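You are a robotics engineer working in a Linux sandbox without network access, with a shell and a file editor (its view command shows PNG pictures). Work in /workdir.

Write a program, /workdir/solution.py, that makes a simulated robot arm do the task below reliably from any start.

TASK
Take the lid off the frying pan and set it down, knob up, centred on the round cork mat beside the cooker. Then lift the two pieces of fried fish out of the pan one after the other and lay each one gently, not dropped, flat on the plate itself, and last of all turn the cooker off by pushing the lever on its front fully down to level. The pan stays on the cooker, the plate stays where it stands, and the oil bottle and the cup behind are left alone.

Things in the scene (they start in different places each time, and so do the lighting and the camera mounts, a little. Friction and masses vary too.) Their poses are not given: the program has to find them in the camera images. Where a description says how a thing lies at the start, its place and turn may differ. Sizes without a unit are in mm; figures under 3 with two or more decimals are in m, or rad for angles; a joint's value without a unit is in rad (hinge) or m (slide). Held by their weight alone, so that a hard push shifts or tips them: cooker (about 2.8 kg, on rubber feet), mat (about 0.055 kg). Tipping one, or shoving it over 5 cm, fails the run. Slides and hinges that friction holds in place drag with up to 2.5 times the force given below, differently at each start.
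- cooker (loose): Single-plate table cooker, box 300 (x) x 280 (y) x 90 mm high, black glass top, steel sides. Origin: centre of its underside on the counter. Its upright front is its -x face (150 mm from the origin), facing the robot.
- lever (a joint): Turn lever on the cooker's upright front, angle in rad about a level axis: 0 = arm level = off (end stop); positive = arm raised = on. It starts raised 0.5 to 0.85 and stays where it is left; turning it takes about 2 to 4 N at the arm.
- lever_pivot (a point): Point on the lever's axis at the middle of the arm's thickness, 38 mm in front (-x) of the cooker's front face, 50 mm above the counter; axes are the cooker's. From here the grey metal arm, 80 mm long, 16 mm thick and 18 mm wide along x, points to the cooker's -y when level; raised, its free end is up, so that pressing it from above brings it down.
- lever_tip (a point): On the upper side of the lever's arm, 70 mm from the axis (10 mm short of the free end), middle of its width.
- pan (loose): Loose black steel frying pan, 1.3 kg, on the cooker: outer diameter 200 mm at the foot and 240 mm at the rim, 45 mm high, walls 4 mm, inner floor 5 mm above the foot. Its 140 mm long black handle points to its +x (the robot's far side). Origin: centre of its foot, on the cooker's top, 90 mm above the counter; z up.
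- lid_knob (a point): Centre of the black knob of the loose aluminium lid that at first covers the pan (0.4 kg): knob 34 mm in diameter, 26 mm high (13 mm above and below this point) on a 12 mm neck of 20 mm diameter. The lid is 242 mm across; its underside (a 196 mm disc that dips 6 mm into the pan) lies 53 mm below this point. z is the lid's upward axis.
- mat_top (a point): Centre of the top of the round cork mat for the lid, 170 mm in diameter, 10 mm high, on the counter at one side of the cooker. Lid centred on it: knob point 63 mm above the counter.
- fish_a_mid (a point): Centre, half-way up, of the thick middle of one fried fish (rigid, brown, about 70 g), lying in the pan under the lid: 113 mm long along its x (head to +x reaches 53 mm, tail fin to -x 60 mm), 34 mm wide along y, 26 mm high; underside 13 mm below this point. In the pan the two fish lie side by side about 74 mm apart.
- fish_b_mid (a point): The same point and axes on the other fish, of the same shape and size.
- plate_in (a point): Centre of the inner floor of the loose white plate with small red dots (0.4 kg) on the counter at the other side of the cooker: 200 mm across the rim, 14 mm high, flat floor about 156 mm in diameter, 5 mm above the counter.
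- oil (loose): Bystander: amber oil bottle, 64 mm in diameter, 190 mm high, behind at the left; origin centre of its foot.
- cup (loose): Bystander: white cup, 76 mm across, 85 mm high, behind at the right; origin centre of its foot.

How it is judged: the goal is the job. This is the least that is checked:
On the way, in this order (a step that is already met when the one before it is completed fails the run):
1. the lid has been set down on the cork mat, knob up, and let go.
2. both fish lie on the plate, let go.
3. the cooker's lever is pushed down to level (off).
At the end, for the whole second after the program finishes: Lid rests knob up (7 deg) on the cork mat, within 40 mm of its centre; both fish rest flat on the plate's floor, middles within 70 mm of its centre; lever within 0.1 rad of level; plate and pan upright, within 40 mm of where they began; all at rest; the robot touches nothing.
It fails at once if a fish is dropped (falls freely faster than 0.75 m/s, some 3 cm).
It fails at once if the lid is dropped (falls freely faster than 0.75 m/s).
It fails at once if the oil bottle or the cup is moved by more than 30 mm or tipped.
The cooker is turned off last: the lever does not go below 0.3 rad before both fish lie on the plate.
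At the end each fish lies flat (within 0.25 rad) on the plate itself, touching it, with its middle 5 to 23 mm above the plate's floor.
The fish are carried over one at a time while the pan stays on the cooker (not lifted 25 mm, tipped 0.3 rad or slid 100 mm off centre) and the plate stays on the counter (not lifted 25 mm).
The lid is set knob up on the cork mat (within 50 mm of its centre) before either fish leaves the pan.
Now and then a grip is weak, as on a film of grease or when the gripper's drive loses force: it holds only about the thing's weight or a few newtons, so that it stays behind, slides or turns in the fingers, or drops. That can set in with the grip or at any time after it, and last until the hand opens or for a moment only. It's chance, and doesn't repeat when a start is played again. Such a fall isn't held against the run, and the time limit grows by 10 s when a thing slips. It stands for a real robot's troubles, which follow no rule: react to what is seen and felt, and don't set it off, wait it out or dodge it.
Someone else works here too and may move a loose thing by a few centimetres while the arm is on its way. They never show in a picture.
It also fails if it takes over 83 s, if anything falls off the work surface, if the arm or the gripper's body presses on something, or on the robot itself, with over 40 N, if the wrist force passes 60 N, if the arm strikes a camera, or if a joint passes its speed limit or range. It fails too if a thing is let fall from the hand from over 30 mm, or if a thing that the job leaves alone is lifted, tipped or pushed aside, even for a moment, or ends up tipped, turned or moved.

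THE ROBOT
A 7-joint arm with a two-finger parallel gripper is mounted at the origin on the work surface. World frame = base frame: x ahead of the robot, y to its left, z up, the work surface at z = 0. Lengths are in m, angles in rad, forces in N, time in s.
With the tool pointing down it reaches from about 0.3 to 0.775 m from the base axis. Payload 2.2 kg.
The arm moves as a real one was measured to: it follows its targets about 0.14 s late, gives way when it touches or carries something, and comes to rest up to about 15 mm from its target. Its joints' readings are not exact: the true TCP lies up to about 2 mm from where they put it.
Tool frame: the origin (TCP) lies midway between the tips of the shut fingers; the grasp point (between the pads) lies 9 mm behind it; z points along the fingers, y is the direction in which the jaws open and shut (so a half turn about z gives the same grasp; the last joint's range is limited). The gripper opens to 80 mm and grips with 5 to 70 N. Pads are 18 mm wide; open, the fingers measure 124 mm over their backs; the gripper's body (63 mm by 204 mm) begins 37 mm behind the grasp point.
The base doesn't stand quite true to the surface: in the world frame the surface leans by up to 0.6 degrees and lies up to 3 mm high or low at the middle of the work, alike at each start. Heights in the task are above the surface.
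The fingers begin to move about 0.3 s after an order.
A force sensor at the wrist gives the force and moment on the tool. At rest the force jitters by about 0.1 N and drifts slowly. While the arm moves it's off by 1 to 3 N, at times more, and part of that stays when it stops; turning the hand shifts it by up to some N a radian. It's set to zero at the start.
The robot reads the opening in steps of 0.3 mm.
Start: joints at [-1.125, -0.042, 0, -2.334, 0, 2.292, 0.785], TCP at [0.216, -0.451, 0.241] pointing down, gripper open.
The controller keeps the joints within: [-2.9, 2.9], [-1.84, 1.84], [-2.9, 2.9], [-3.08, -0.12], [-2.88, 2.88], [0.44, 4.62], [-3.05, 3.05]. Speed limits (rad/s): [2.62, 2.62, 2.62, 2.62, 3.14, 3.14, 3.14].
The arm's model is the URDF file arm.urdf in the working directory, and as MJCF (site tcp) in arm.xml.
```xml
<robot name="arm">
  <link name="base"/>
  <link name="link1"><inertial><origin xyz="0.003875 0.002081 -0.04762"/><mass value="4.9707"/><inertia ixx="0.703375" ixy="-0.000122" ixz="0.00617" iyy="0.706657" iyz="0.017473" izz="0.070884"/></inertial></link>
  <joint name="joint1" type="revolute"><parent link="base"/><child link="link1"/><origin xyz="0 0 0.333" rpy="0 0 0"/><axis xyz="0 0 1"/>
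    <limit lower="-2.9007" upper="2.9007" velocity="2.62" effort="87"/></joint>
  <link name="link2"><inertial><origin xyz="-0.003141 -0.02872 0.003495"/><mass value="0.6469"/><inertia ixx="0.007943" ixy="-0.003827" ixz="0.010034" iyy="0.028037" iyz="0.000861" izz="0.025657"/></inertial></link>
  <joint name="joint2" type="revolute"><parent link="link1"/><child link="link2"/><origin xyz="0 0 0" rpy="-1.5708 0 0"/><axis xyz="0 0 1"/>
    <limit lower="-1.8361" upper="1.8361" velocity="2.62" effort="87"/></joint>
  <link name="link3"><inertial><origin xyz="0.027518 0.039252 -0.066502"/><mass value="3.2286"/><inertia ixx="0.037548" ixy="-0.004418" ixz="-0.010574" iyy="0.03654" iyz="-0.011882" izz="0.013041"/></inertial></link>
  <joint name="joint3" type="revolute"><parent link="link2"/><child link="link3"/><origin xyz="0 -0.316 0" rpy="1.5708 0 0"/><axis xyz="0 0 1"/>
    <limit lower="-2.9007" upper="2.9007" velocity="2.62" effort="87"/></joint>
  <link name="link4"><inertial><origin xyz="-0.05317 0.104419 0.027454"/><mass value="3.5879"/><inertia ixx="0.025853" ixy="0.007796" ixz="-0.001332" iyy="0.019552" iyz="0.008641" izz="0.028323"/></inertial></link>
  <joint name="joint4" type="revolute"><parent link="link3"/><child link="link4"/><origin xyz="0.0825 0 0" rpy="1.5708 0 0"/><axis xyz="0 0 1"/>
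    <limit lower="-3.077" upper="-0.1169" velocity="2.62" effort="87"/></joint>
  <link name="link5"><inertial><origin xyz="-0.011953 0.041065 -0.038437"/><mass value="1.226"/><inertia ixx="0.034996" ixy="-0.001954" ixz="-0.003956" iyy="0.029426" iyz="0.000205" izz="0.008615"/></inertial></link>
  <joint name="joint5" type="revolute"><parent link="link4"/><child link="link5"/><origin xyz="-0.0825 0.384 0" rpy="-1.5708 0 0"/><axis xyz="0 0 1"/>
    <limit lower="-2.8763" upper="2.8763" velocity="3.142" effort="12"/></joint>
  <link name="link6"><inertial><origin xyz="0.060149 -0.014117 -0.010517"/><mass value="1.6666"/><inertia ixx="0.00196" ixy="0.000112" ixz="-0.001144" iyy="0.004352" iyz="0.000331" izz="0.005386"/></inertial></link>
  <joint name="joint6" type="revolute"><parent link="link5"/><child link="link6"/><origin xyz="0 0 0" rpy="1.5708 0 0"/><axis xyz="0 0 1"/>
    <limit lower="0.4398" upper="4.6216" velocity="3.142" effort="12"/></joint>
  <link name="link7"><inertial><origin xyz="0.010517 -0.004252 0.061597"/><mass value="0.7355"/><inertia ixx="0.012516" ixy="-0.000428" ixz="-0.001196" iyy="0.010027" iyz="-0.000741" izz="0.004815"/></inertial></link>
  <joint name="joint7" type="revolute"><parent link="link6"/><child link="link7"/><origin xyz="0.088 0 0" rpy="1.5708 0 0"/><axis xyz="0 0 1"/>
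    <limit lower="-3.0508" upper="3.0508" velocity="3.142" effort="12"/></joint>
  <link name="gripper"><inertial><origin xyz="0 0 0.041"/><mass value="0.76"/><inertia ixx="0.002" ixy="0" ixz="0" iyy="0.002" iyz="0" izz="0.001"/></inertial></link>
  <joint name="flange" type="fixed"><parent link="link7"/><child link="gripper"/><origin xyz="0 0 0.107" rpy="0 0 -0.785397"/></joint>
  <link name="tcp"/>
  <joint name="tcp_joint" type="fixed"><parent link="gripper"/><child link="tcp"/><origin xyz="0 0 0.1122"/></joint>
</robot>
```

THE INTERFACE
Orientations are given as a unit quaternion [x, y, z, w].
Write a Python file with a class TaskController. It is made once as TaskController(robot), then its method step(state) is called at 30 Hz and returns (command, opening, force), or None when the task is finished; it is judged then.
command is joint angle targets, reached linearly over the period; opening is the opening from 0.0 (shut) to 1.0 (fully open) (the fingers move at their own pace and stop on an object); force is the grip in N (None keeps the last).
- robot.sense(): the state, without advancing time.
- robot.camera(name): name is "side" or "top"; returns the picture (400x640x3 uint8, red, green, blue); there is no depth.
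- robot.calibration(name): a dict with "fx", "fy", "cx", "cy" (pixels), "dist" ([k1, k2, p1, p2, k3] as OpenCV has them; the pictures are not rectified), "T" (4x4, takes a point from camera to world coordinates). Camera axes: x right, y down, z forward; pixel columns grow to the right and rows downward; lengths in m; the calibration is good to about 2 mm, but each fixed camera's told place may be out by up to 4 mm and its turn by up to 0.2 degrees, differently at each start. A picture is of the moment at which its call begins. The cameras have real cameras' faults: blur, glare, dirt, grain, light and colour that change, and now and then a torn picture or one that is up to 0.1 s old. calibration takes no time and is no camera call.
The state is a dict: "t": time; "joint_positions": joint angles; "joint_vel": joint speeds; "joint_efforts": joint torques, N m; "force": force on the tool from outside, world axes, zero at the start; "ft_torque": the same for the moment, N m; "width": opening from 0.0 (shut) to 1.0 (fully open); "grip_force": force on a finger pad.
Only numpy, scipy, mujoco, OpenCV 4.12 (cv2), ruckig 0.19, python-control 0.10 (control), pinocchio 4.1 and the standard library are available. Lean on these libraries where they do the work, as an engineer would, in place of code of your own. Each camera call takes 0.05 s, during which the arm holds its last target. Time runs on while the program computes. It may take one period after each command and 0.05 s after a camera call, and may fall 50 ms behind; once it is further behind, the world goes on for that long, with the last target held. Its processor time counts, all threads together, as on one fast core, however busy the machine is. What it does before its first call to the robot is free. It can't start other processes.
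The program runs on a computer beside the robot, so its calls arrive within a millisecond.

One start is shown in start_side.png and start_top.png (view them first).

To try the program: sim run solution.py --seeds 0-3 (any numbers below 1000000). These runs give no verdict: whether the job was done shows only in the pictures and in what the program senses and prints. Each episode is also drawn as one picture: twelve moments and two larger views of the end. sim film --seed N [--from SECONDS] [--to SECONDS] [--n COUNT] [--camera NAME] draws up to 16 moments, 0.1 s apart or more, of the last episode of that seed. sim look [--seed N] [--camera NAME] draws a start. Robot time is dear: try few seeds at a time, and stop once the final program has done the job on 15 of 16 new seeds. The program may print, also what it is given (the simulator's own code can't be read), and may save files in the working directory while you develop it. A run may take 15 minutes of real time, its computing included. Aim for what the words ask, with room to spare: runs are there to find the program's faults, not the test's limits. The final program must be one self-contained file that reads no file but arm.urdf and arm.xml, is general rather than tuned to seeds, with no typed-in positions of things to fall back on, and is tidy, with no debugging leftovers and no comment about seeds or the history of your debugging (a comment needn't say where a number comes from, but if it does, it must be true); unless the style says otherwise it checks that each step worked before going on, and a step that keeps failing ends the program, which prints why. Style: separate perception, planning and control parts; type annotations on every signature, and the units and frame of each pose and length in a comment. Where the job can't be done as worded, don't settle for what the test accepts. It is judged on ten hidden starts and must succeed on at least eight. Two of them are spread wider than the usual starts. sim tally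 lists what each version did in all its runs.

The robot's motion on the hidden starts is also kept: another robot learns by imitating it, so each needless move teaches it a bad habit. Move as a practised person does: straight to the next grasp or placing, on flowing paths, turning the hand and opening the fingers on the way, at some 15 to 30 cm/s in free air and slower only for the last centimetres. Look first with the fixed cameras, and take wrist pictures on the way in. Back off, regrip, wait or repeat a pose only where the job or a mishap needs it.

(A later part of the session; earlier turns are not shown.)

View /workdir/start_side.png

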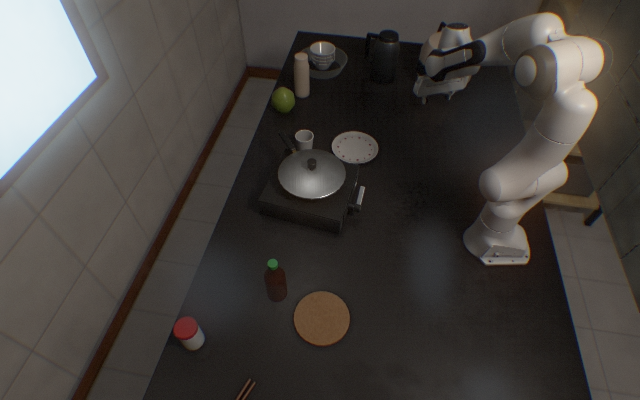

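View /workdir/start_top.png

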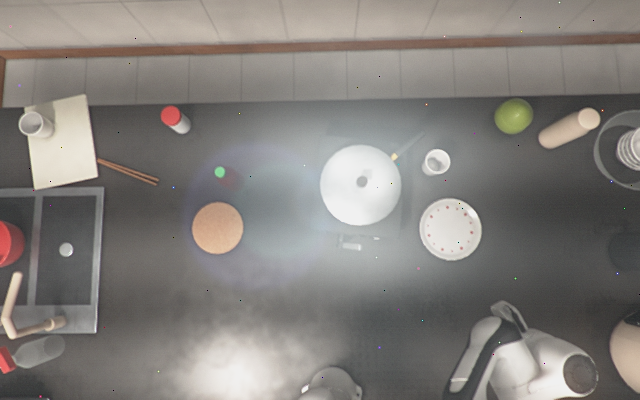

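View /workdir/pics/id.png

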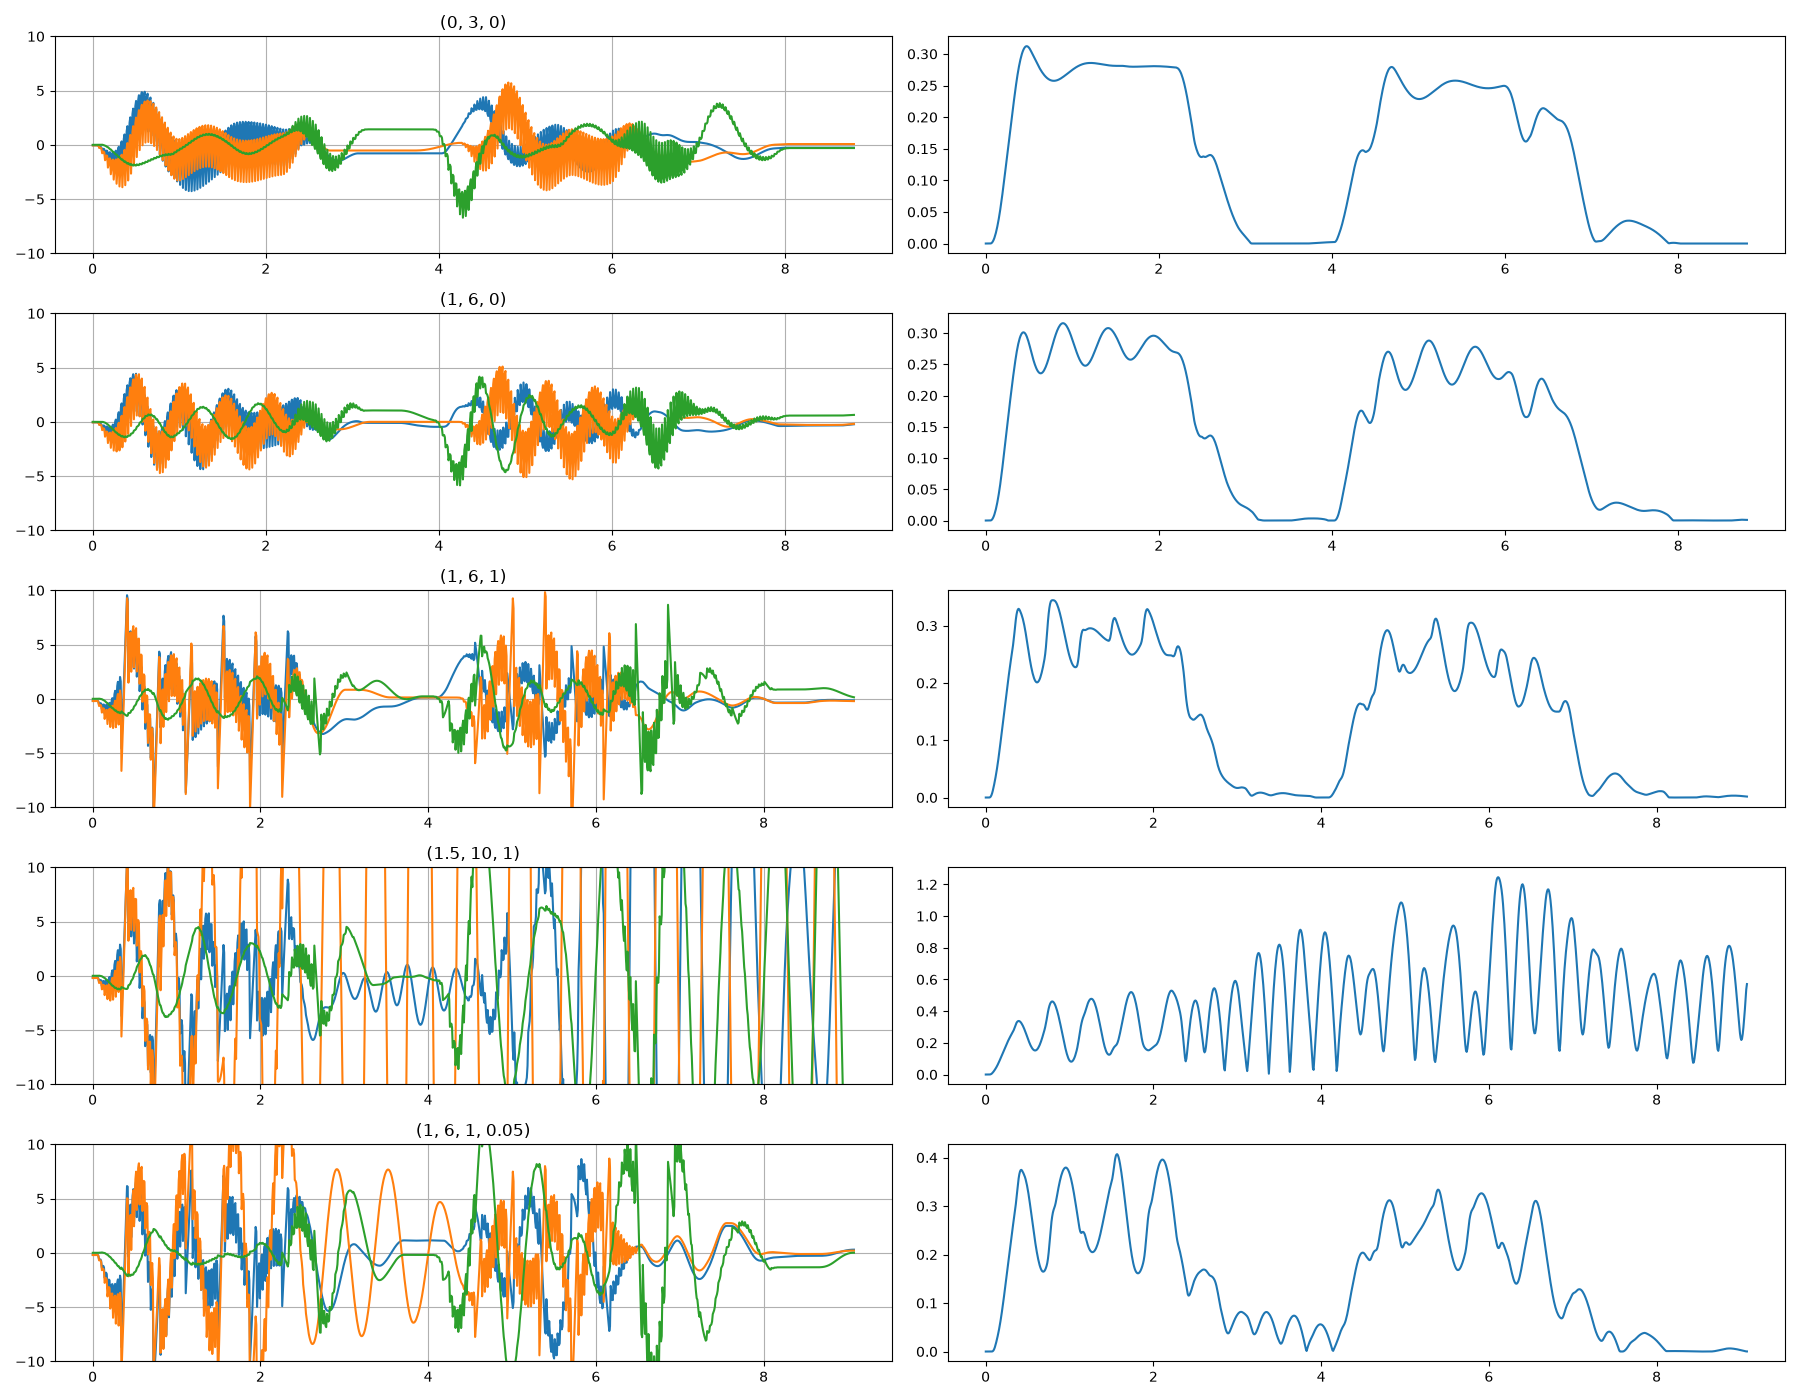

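```bash
cd /workdir; cat > dev/tri.py <<'E'
import sys; sys.path.insert(0,'dev')
from p2 import *
V,c=prep(12)
def tri(px):
    A=0;b=0
    for v,p in zip(V,px):
        d=v.cam.R@np.r_[(np.array(p)-v.cam.c)/v.cam.f,1];d/=np.linalg.norm(d);M=np.eye(3)-np.outer(d,d);A=A+M;b=b+M@v.cam.o
    return np.linalg.solve(A,b)*1e3
print(c*1e3,tri([(362.9,101.4),(243.3,172.2)]),tri([(339.3,127.9),(262,188.3)]))
print('cap',tri([(150+91/1.4,90+50/1.4),(160+111/1.4,110+(1444-1218)/1.4)]))
E
python dev/tri.py
python - <<'E'
s=open('src/d_control.py').read()
i=s.index('    FRICTION =')
s=s[:i]+'''    FRICTION = np.array([0.4, 1.4, 0.0, 0.7, 0.0, 0.45, 0.35])  # N m against the motion
    FRICTION_BIAS = np.array([0.0, -0.9, 0.0, 0.5, 0.0, 0.0, 0.0])  # N m: more friction upward than downward
    FLANGE_BEHIND = 0.1122  # m behind the TCP
    DELAY = 0.02  # s from a target to its torque
    INTEGRAL_GAIN = 2.5  # 1/s
    MAX_SPEED = 2.3  # rad/s

    def __init__(self, kinematics: Kinematics, q: Array, now: float) -> None:
        self.kinematics = kinematics
        self.wanted = deque([(now, q.copy())], maxlen=4)  # time due, joint angles
        self.speed = np.zeros(7)
        self.integral = np.zeros(7)
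        self.target = q.copy()

    def command(self, pose: Array, due: float, step: float, state: State, integrate: bool) -> Array:
        """Joint targets (rad) for a pose that is due at a time (s) and lies `step` (s) further along its route."""
        q, previous = state["joint_positions"], self.wanted[-1][1]
        wanted = self.kinematics.inverse(pose, previous)
        speed = (wanted - previous) / step
        acceleration = np.clip((speed - self.speed) / step, -5.0, 5.0)
        self.wanted.append((due, wanted))
        self.speed = speed
        if integrate:
            times, angles = zip(*self.wanted)
            error = np.array([np.interp(state["t"] - self.DELAY, times, joint) for joint in np.transpose(angles)]) - q
            self.integral = np.clip(self.integral + self.INTEGRAL_GAIN * PERIOD * error, -0.07, 0.07)
        jac = self.kinematics.jacobian(q, self.FLANGE_BEHIND)
        spring = self.JOINT_SPRING + jac.T @ (self.FLANGE_SPRING * jac)
        damper = self.JOINT_DAMPER + jac.T @ (self.FLANGE_DAMPER * jac)
        torque = (damper @ speed + self.kinematics.inertia_torque(q, acceleration)
                  + self.FRICTION * np.tanh(speed / 0.02) + self.FRICTION_BIAS)
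        change = wanted + np.linalg.solve(spring, torque) + self.integral - self.target
        change *= min(1.0, self.MAX_SPEED * PERIOD / max(np.abs(change).max(), 1e-9))
        self.target = np.clip(self.target + change, JOINT_LOW, JOINT_HIGH)
        return self.target
'''
open('src/d_control.py','w').write(s)
E
cat > dev/lidtest_tail.py <<'E'

import sys,pickle; sys.path.insert(0,'/workdir/dev')
import p1
TURN_SPEED=1.5
class TaskController:
    def __init__(s,r): s.r=r; s.g=s.run(); s.log=[]; s.K=Kinematics(); s.open=.75; s.F=40; s.integ=True; s.pics=[]
    def step(s,st):
        s.st=st
        try: next(s.g)
        except StopIteration:
            pickle.dump((s.log,s.pics,s.cal),open('data/lid%d.pkl'%(s.cal[0]['T'][0,3]*1e7%1e5),'wb')); return None
        s.ref.advance(PERIOD); t=s.r.sense()['t']; p=s.ref.pose; c=s.S.command(p,t+PERIOD,PERIOD,st,s.integ)
        s.log.append((st,c,p,t)); return c,s.open,s.F
    def go(s,route,thr=None):
        s.ref.follow(np.array([[*w[:3],np.arctan2(w[1],w[0]),0,0,w[3]] for w in route]))
        while np.abs(s.ref.pose-s.ref.route[-1,:6]).max()>2e-4:
            if thr and s.ref.index>=len(route)-1 and s.st['force'][2]>thr: s.ref.stop_at(s.ref.pose); return
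            yield
    def wait(s,n):
        for _ in range(n): yield
    def snap(s): s.pics.append((s.st,[s.r.camera(c) for c in('top','side')]))
    def run(s):
        s.cal=[s.r.calibration(c) for c in('top','side')]; s.snap()
        V=[p1.View(p1.Camera(c),i) for c,i in zip(s.cal,s.pics[0][1])];E=[]
        for ch,r,z in (('light',.121,.137),('warm',.085,.008)):
            P=p1.grid((.52,0),(.4,.68),z,.005); T=sum(p1.ringmap(v,ch,P,r,.005) for v in V); k=np.unravel_index(T.argmax(),T.shape)
            E.append(np.mean([p1.refine(v,ch,P[k],r)[:2]/1e3 for v in V],0))
        l,m=E;q=s.st['joint_positions'];p,R=s.K.forward(q);s.ref=Reference(np.r_[p,q[0],0,0]);s.S=Servo(s.K,q,s.st['t'])
        yield from s.go([[*l,.23,.28],[*l,.19,.15],[*l,.173,.06]]); s.open=0; yield from s.wait(24); print('w',s.st['width']*80)
        s.snap()
        yield from s.go([[*l,.24,.15],[*((l+m)/2-[.04,0]),.24,.25],[*m,.2,.25],[*m,.07,.15],[*m,.045,.02]],-1); print(s.K.forward(s.st['joint_positions'])[0])
        s.integ=False;s.open=.75; s.snap(); s.snap(); yield from s.wait(15); s.integ=True
        yield from s.go([[*m,.12,.2]]); s.snap()
E
cat src/a_head.py src/d_control.py dev/lidtest_tail.py > dev/lidtest.py; sim run dev/lidtest.py --seeds 2,7,9,11 || true; ls data
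```

```text
[677.9  49.7] [ 865.2 -115.9  119.8] [779.5 -44.1 121.6]
cap [761.4 318.5 178.5]
seed 2: ran (11.27 s, 0.14 s of it while the program computed)
  peaks (forces smoothed over 0.04 s; joint_speed as a share of its limit): {'wrist_N': 6.38, 'joint_speed': 0.28}; upsets: ['mat was moved 19 mm at 6.8 s']
  printed:
    w 32.97391304347826
    [0.5 0.4 0.1]
seed 7: ran (11.57 s, 0.2 s of it while the program computed)
  peaks (forces smoothed over 0.04 s; joint_speed as a share of its limit): {'wrist_N': 4.86, 'joint_speed': 0.29}
  printed:
    w 32.97391304347826
    [ 0.4 -0.4  0.1]
seed 9: ran (11.31 s, 0.07 s of it while the program computed)
  peaks (forces smoothed over 0.04 s; joint_speed as a share of its limit): {'wrist_N': 6.32, 'joint_speed': 0.29}; upsets: ['mat was moved 22 mm at 6.9 s']
  printed:
    w 32.97391304347826
    [0.4 0.4 0.1]
seed 11: ran (10.85 s, 0.15 s of it while the program computed)
  peaks (forces smoothed over 0.04 s; joint_speed as a share of its limit): {'wrist_N': 4.74, 'joint_speed': 0.26}
  printed:
    w 32.97391304347826
    [ 0.4 -0.4  0.1]
seed 2 drawn, picture: /workdir/pics/film_23_2.png
seed 7 drawn, picture: /workdir/pics/film_23_7.png
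seed 9 drawn, picture: /workdir/pics/film_23_9.png
seed 11 drawn, picture: /workdir/pics/film_23_11.png
4 run
ident.pkl
lid36958.pkl
lid47648.pkl
lid77138.pkl
lid84342.pkl
s0.pkl
s1.pkl
s10.pkl
s11.pkl
s12.pkl
s13.pkl
s14.pkl
s15.pkl
s2.pkl
s3.pkl
s4.pkl
s5.pkl
s6.pkl
s7.pkl
s8.pkl
s9.pkl
```

```bash
cd /workdir; cat > dev/v.py <<'E'
import pickle,cv2,numpy as np
exec(open('src/a_head.py').read()+open('src/d_control.py').read())
import matplotlib; matplotlib.use('Agg'); import matplotlib.pyplot as P
rows=[[],[]];K=Kinematics();f,a=P.subplots(4,3,figsize=(18,12))
for k,n in enumerate((84342,77138,47648,36958)):
    log,pics,cal=pickle.load(open(f'data/lid{n}.pkl','rb'))
    for j,(x0,y0) in enumerate(((280,120),(240,120))):
        rows[j].append(cv2.resize(pics[2][1][j][y0:y0+120,x0:x0+120,::-1],None,fx=4,fy=4,interpolation=cv2.INTER_CUBIC))
    t=np.array([l[0]['t'] for l in log]);p=np.array([K.forward(l[0]['joint_positions'])[0] for l in log]);r=np.array([l[2][:3] for l in log]);tr=np.array([l[3] for l in log])+PERIOD
    a[k,0].plot(t,1e3*(p-np.array([np.interp(t-.02,tr,x) for x in r.T]).T));a[k,0].set_ylim(-10,10);a[k,0].grid();a[k,1].plot(t,p);a[k,1].plot(t,np.linalg.norm(np.gradient(p,t,axis=0),axis=1));a[k,1].grid();a[k,2].plot(t,[l[0]['force'] for l in log]);a[k,2].grid()
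    print(p[np.argmin(p[:,2])]*1e3)
P.tight_layout();P.savefig('pics/id.png')
cv2.imwrite('pics/z.png',np.vstack([np.hstack(r) for r in rows]))
E
python dev/v.py
```

View /workdir/pics/z.png

View /workdir/pics/id.png

View /workdir/pics/film_23_2.png

```text
[459.64354698 430.2953063   56.39282244]
[ 387.15451997 -420.09863304   51.86379964]
[396.05018083 406.45912318  56.32320428]
[ 359.27029141 -443.76495477   55.18608626]
```

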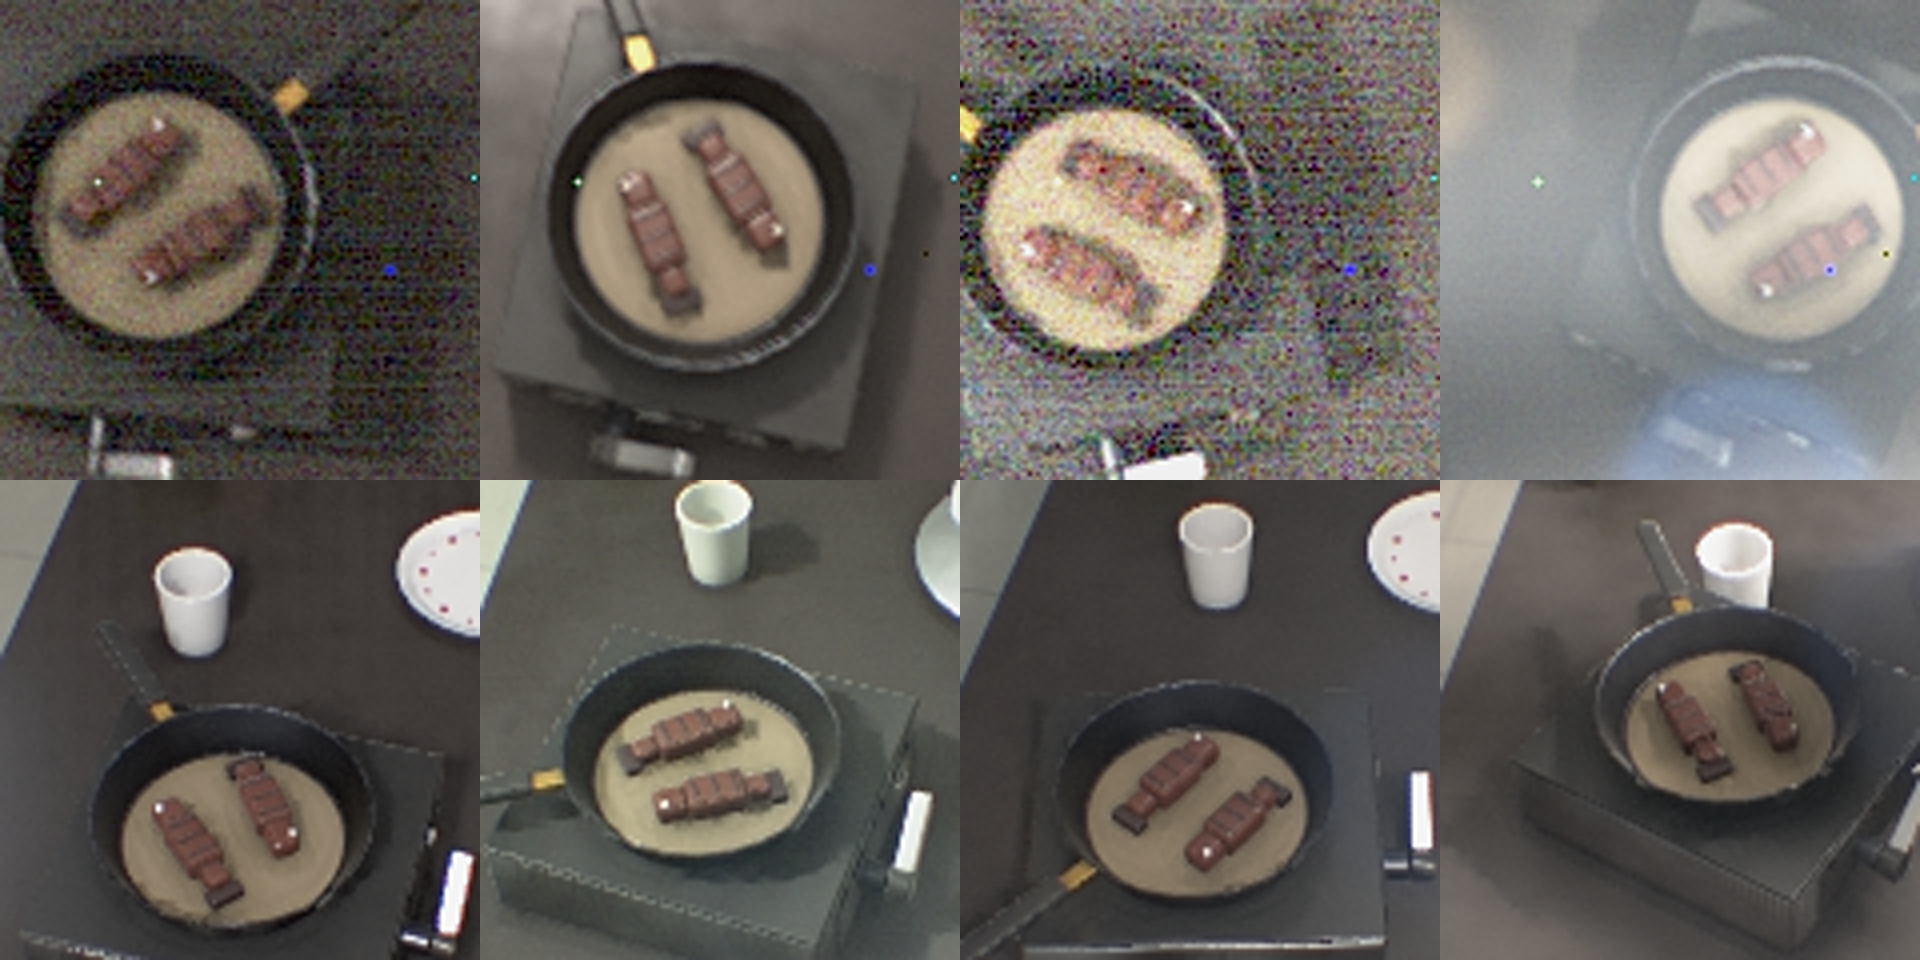

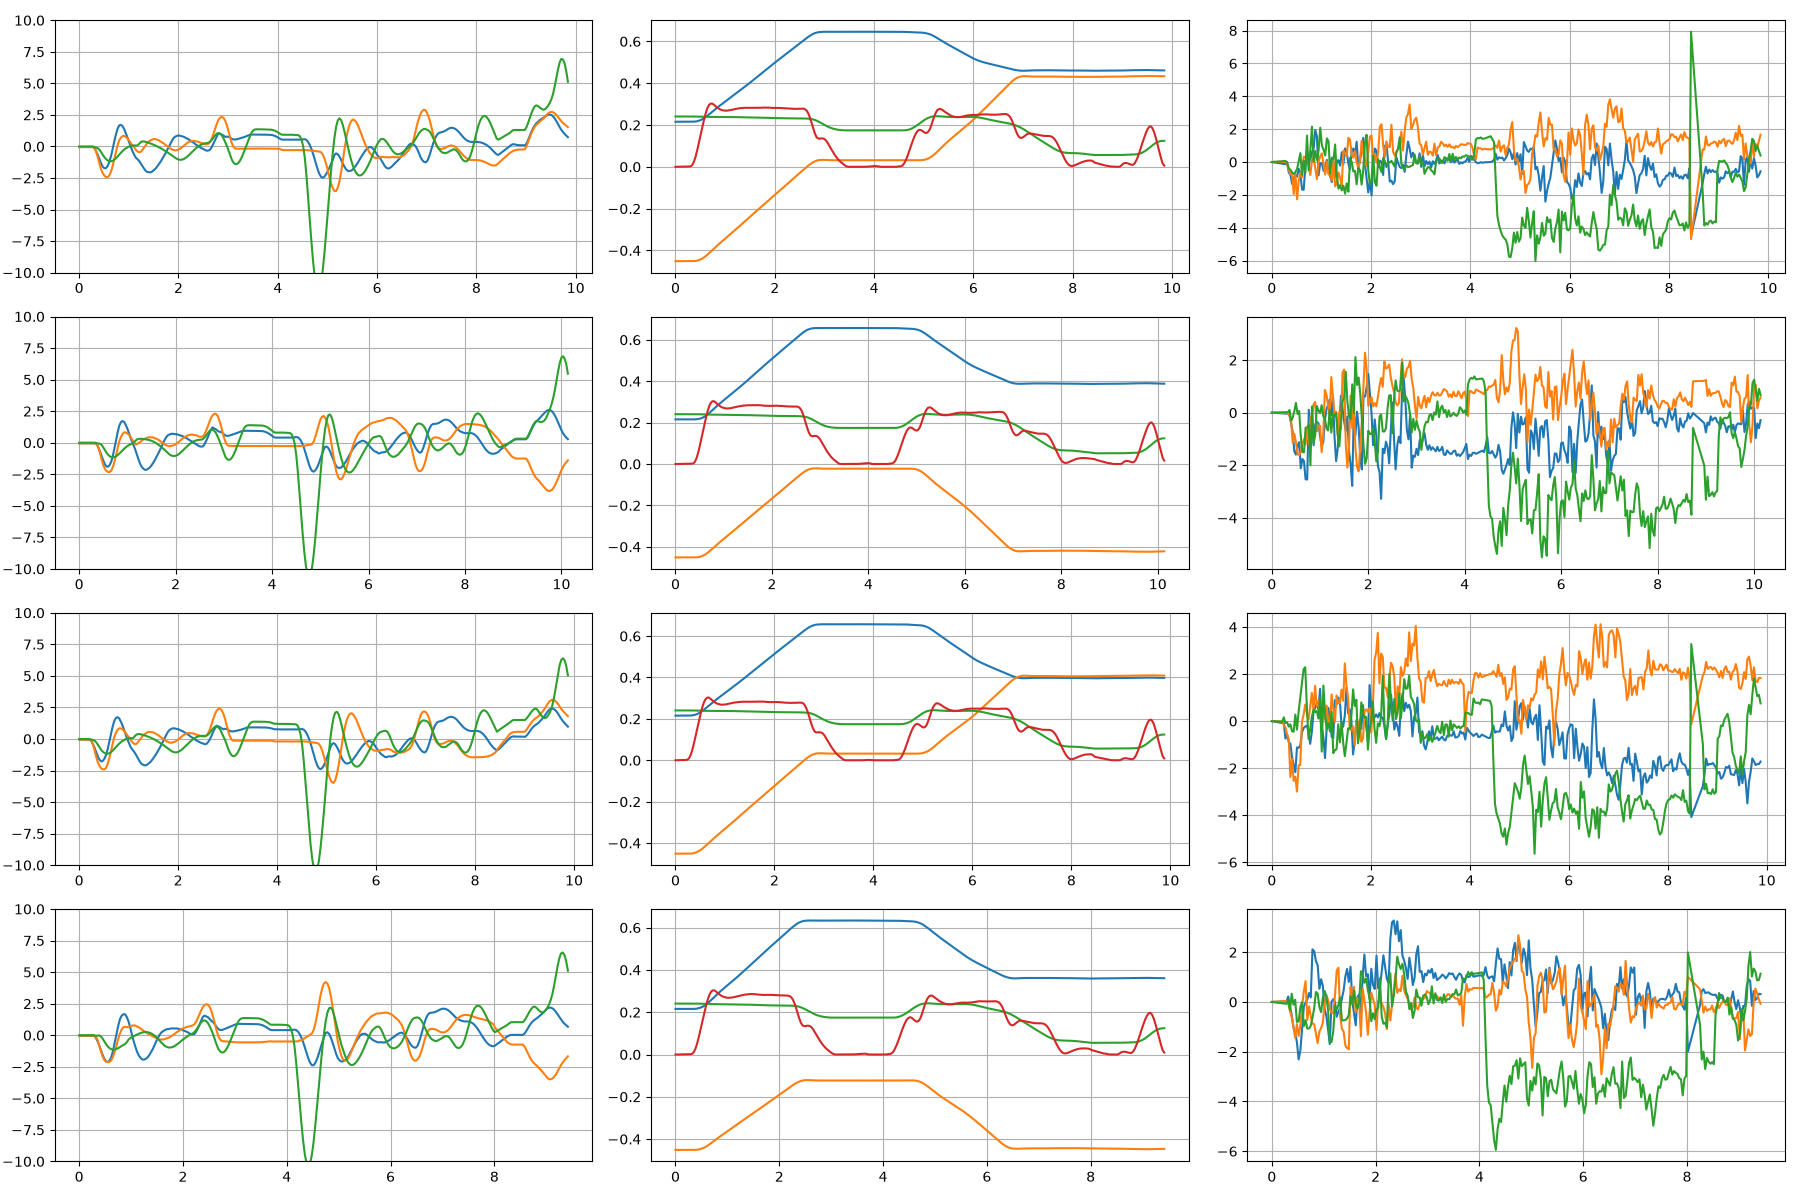

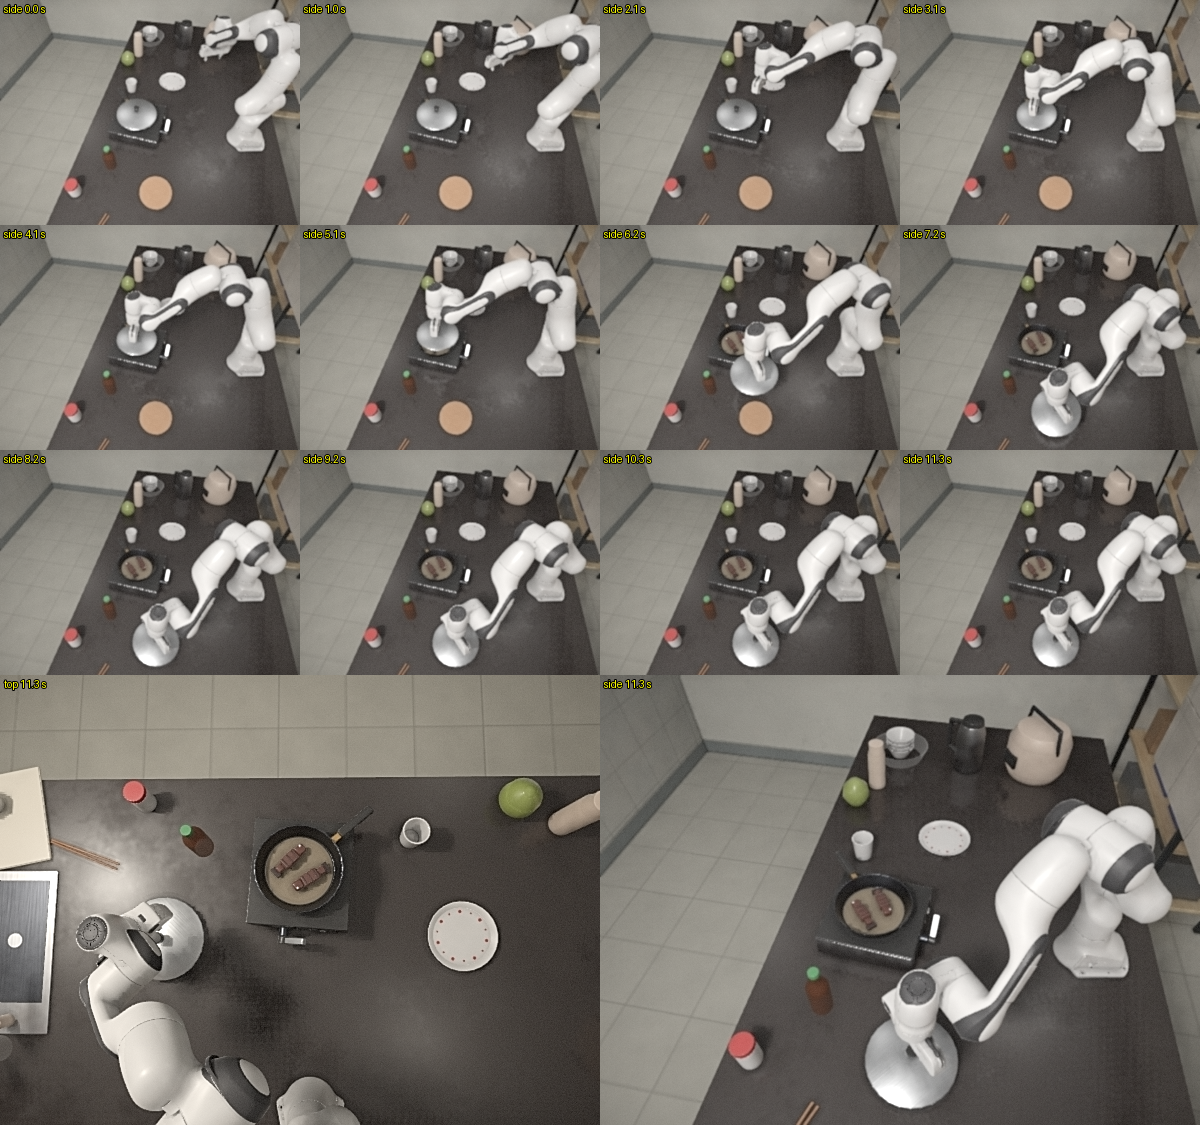

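```bash
cd /workdir; cat > dev/v2.py <<'E'
import sys; sys.path.insert(0,'dev')
from p2 import *
exec(open('src/a_head.py').read()+open('src/d_control.py').read())
K=Kinematics()
for n,T in((84342,6.8),(47648,6.9)):
    log,pics,cal=pickle.load(open(f'data/lid{n}.pkl','rb'))
    t=np.array([l[0]['t'] for l in log]);p=np.array([K.forward(l[0]['joint_positions'])[0] for l in log]);m=p[np.argmin(p[:,2])]*[1,1,0]
    for dt in(-.6,-.3,0,.2):
        x=p[np.argmin(abs(t-T-dt))]-m;print(dt,x*1e3,np.linalg.norm(x)*1e3)
log,pics,cal=pickle.load(open('data/lid77138.pkl','rb'))
V,c=prep(7);out=[]
for j in range(2):
    v=View(V[j].cam,np.mean([pics[k][1][j] for k in(2,3,4)],0))
    P=grid(c,(.125,.125),.118,.0004);im=v.sample(v.im,P)[::-1,::-1];r=im[...,0]-im[...,1]*1.0
    red=(im[...,0]-2*im[...,1]+im[...,2])
    out.append(np.hstack([np.clip(im[...,::-1]*1.3,0,255),np.repeat(np.clip(128+3*r,0,255)[...,None],3,2),np.repeat(np.clip(128+3*red,0,255)[...,None],3,2)]))
cv2.imwrite('pics/z.png',np.vstack(out).astype('u1'))
E
python dev/v2.py
```

View /workdir/pics/z.png

```text
-0.6 [  40.  -156.1  231.6] 282.1158501448144
-0.3 [ 22.4 -84.8 216.6] 233.68056734718812
0 [  5.3 -15.3 201.8] 202.4532971720635
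0.2 [ -0.3   3.3 180. ] 179.98702470885402
-0.6 [  61.1 -129.1  227.4] 268.55870668227806
-0.3 [ 30.5 -62.7 212.6] 223.78236922283307
0 [  3.5  -4.8 195.3] 195.35773870900178
0.2 [  1.    1.8 168.3] 168.27375688006356
```

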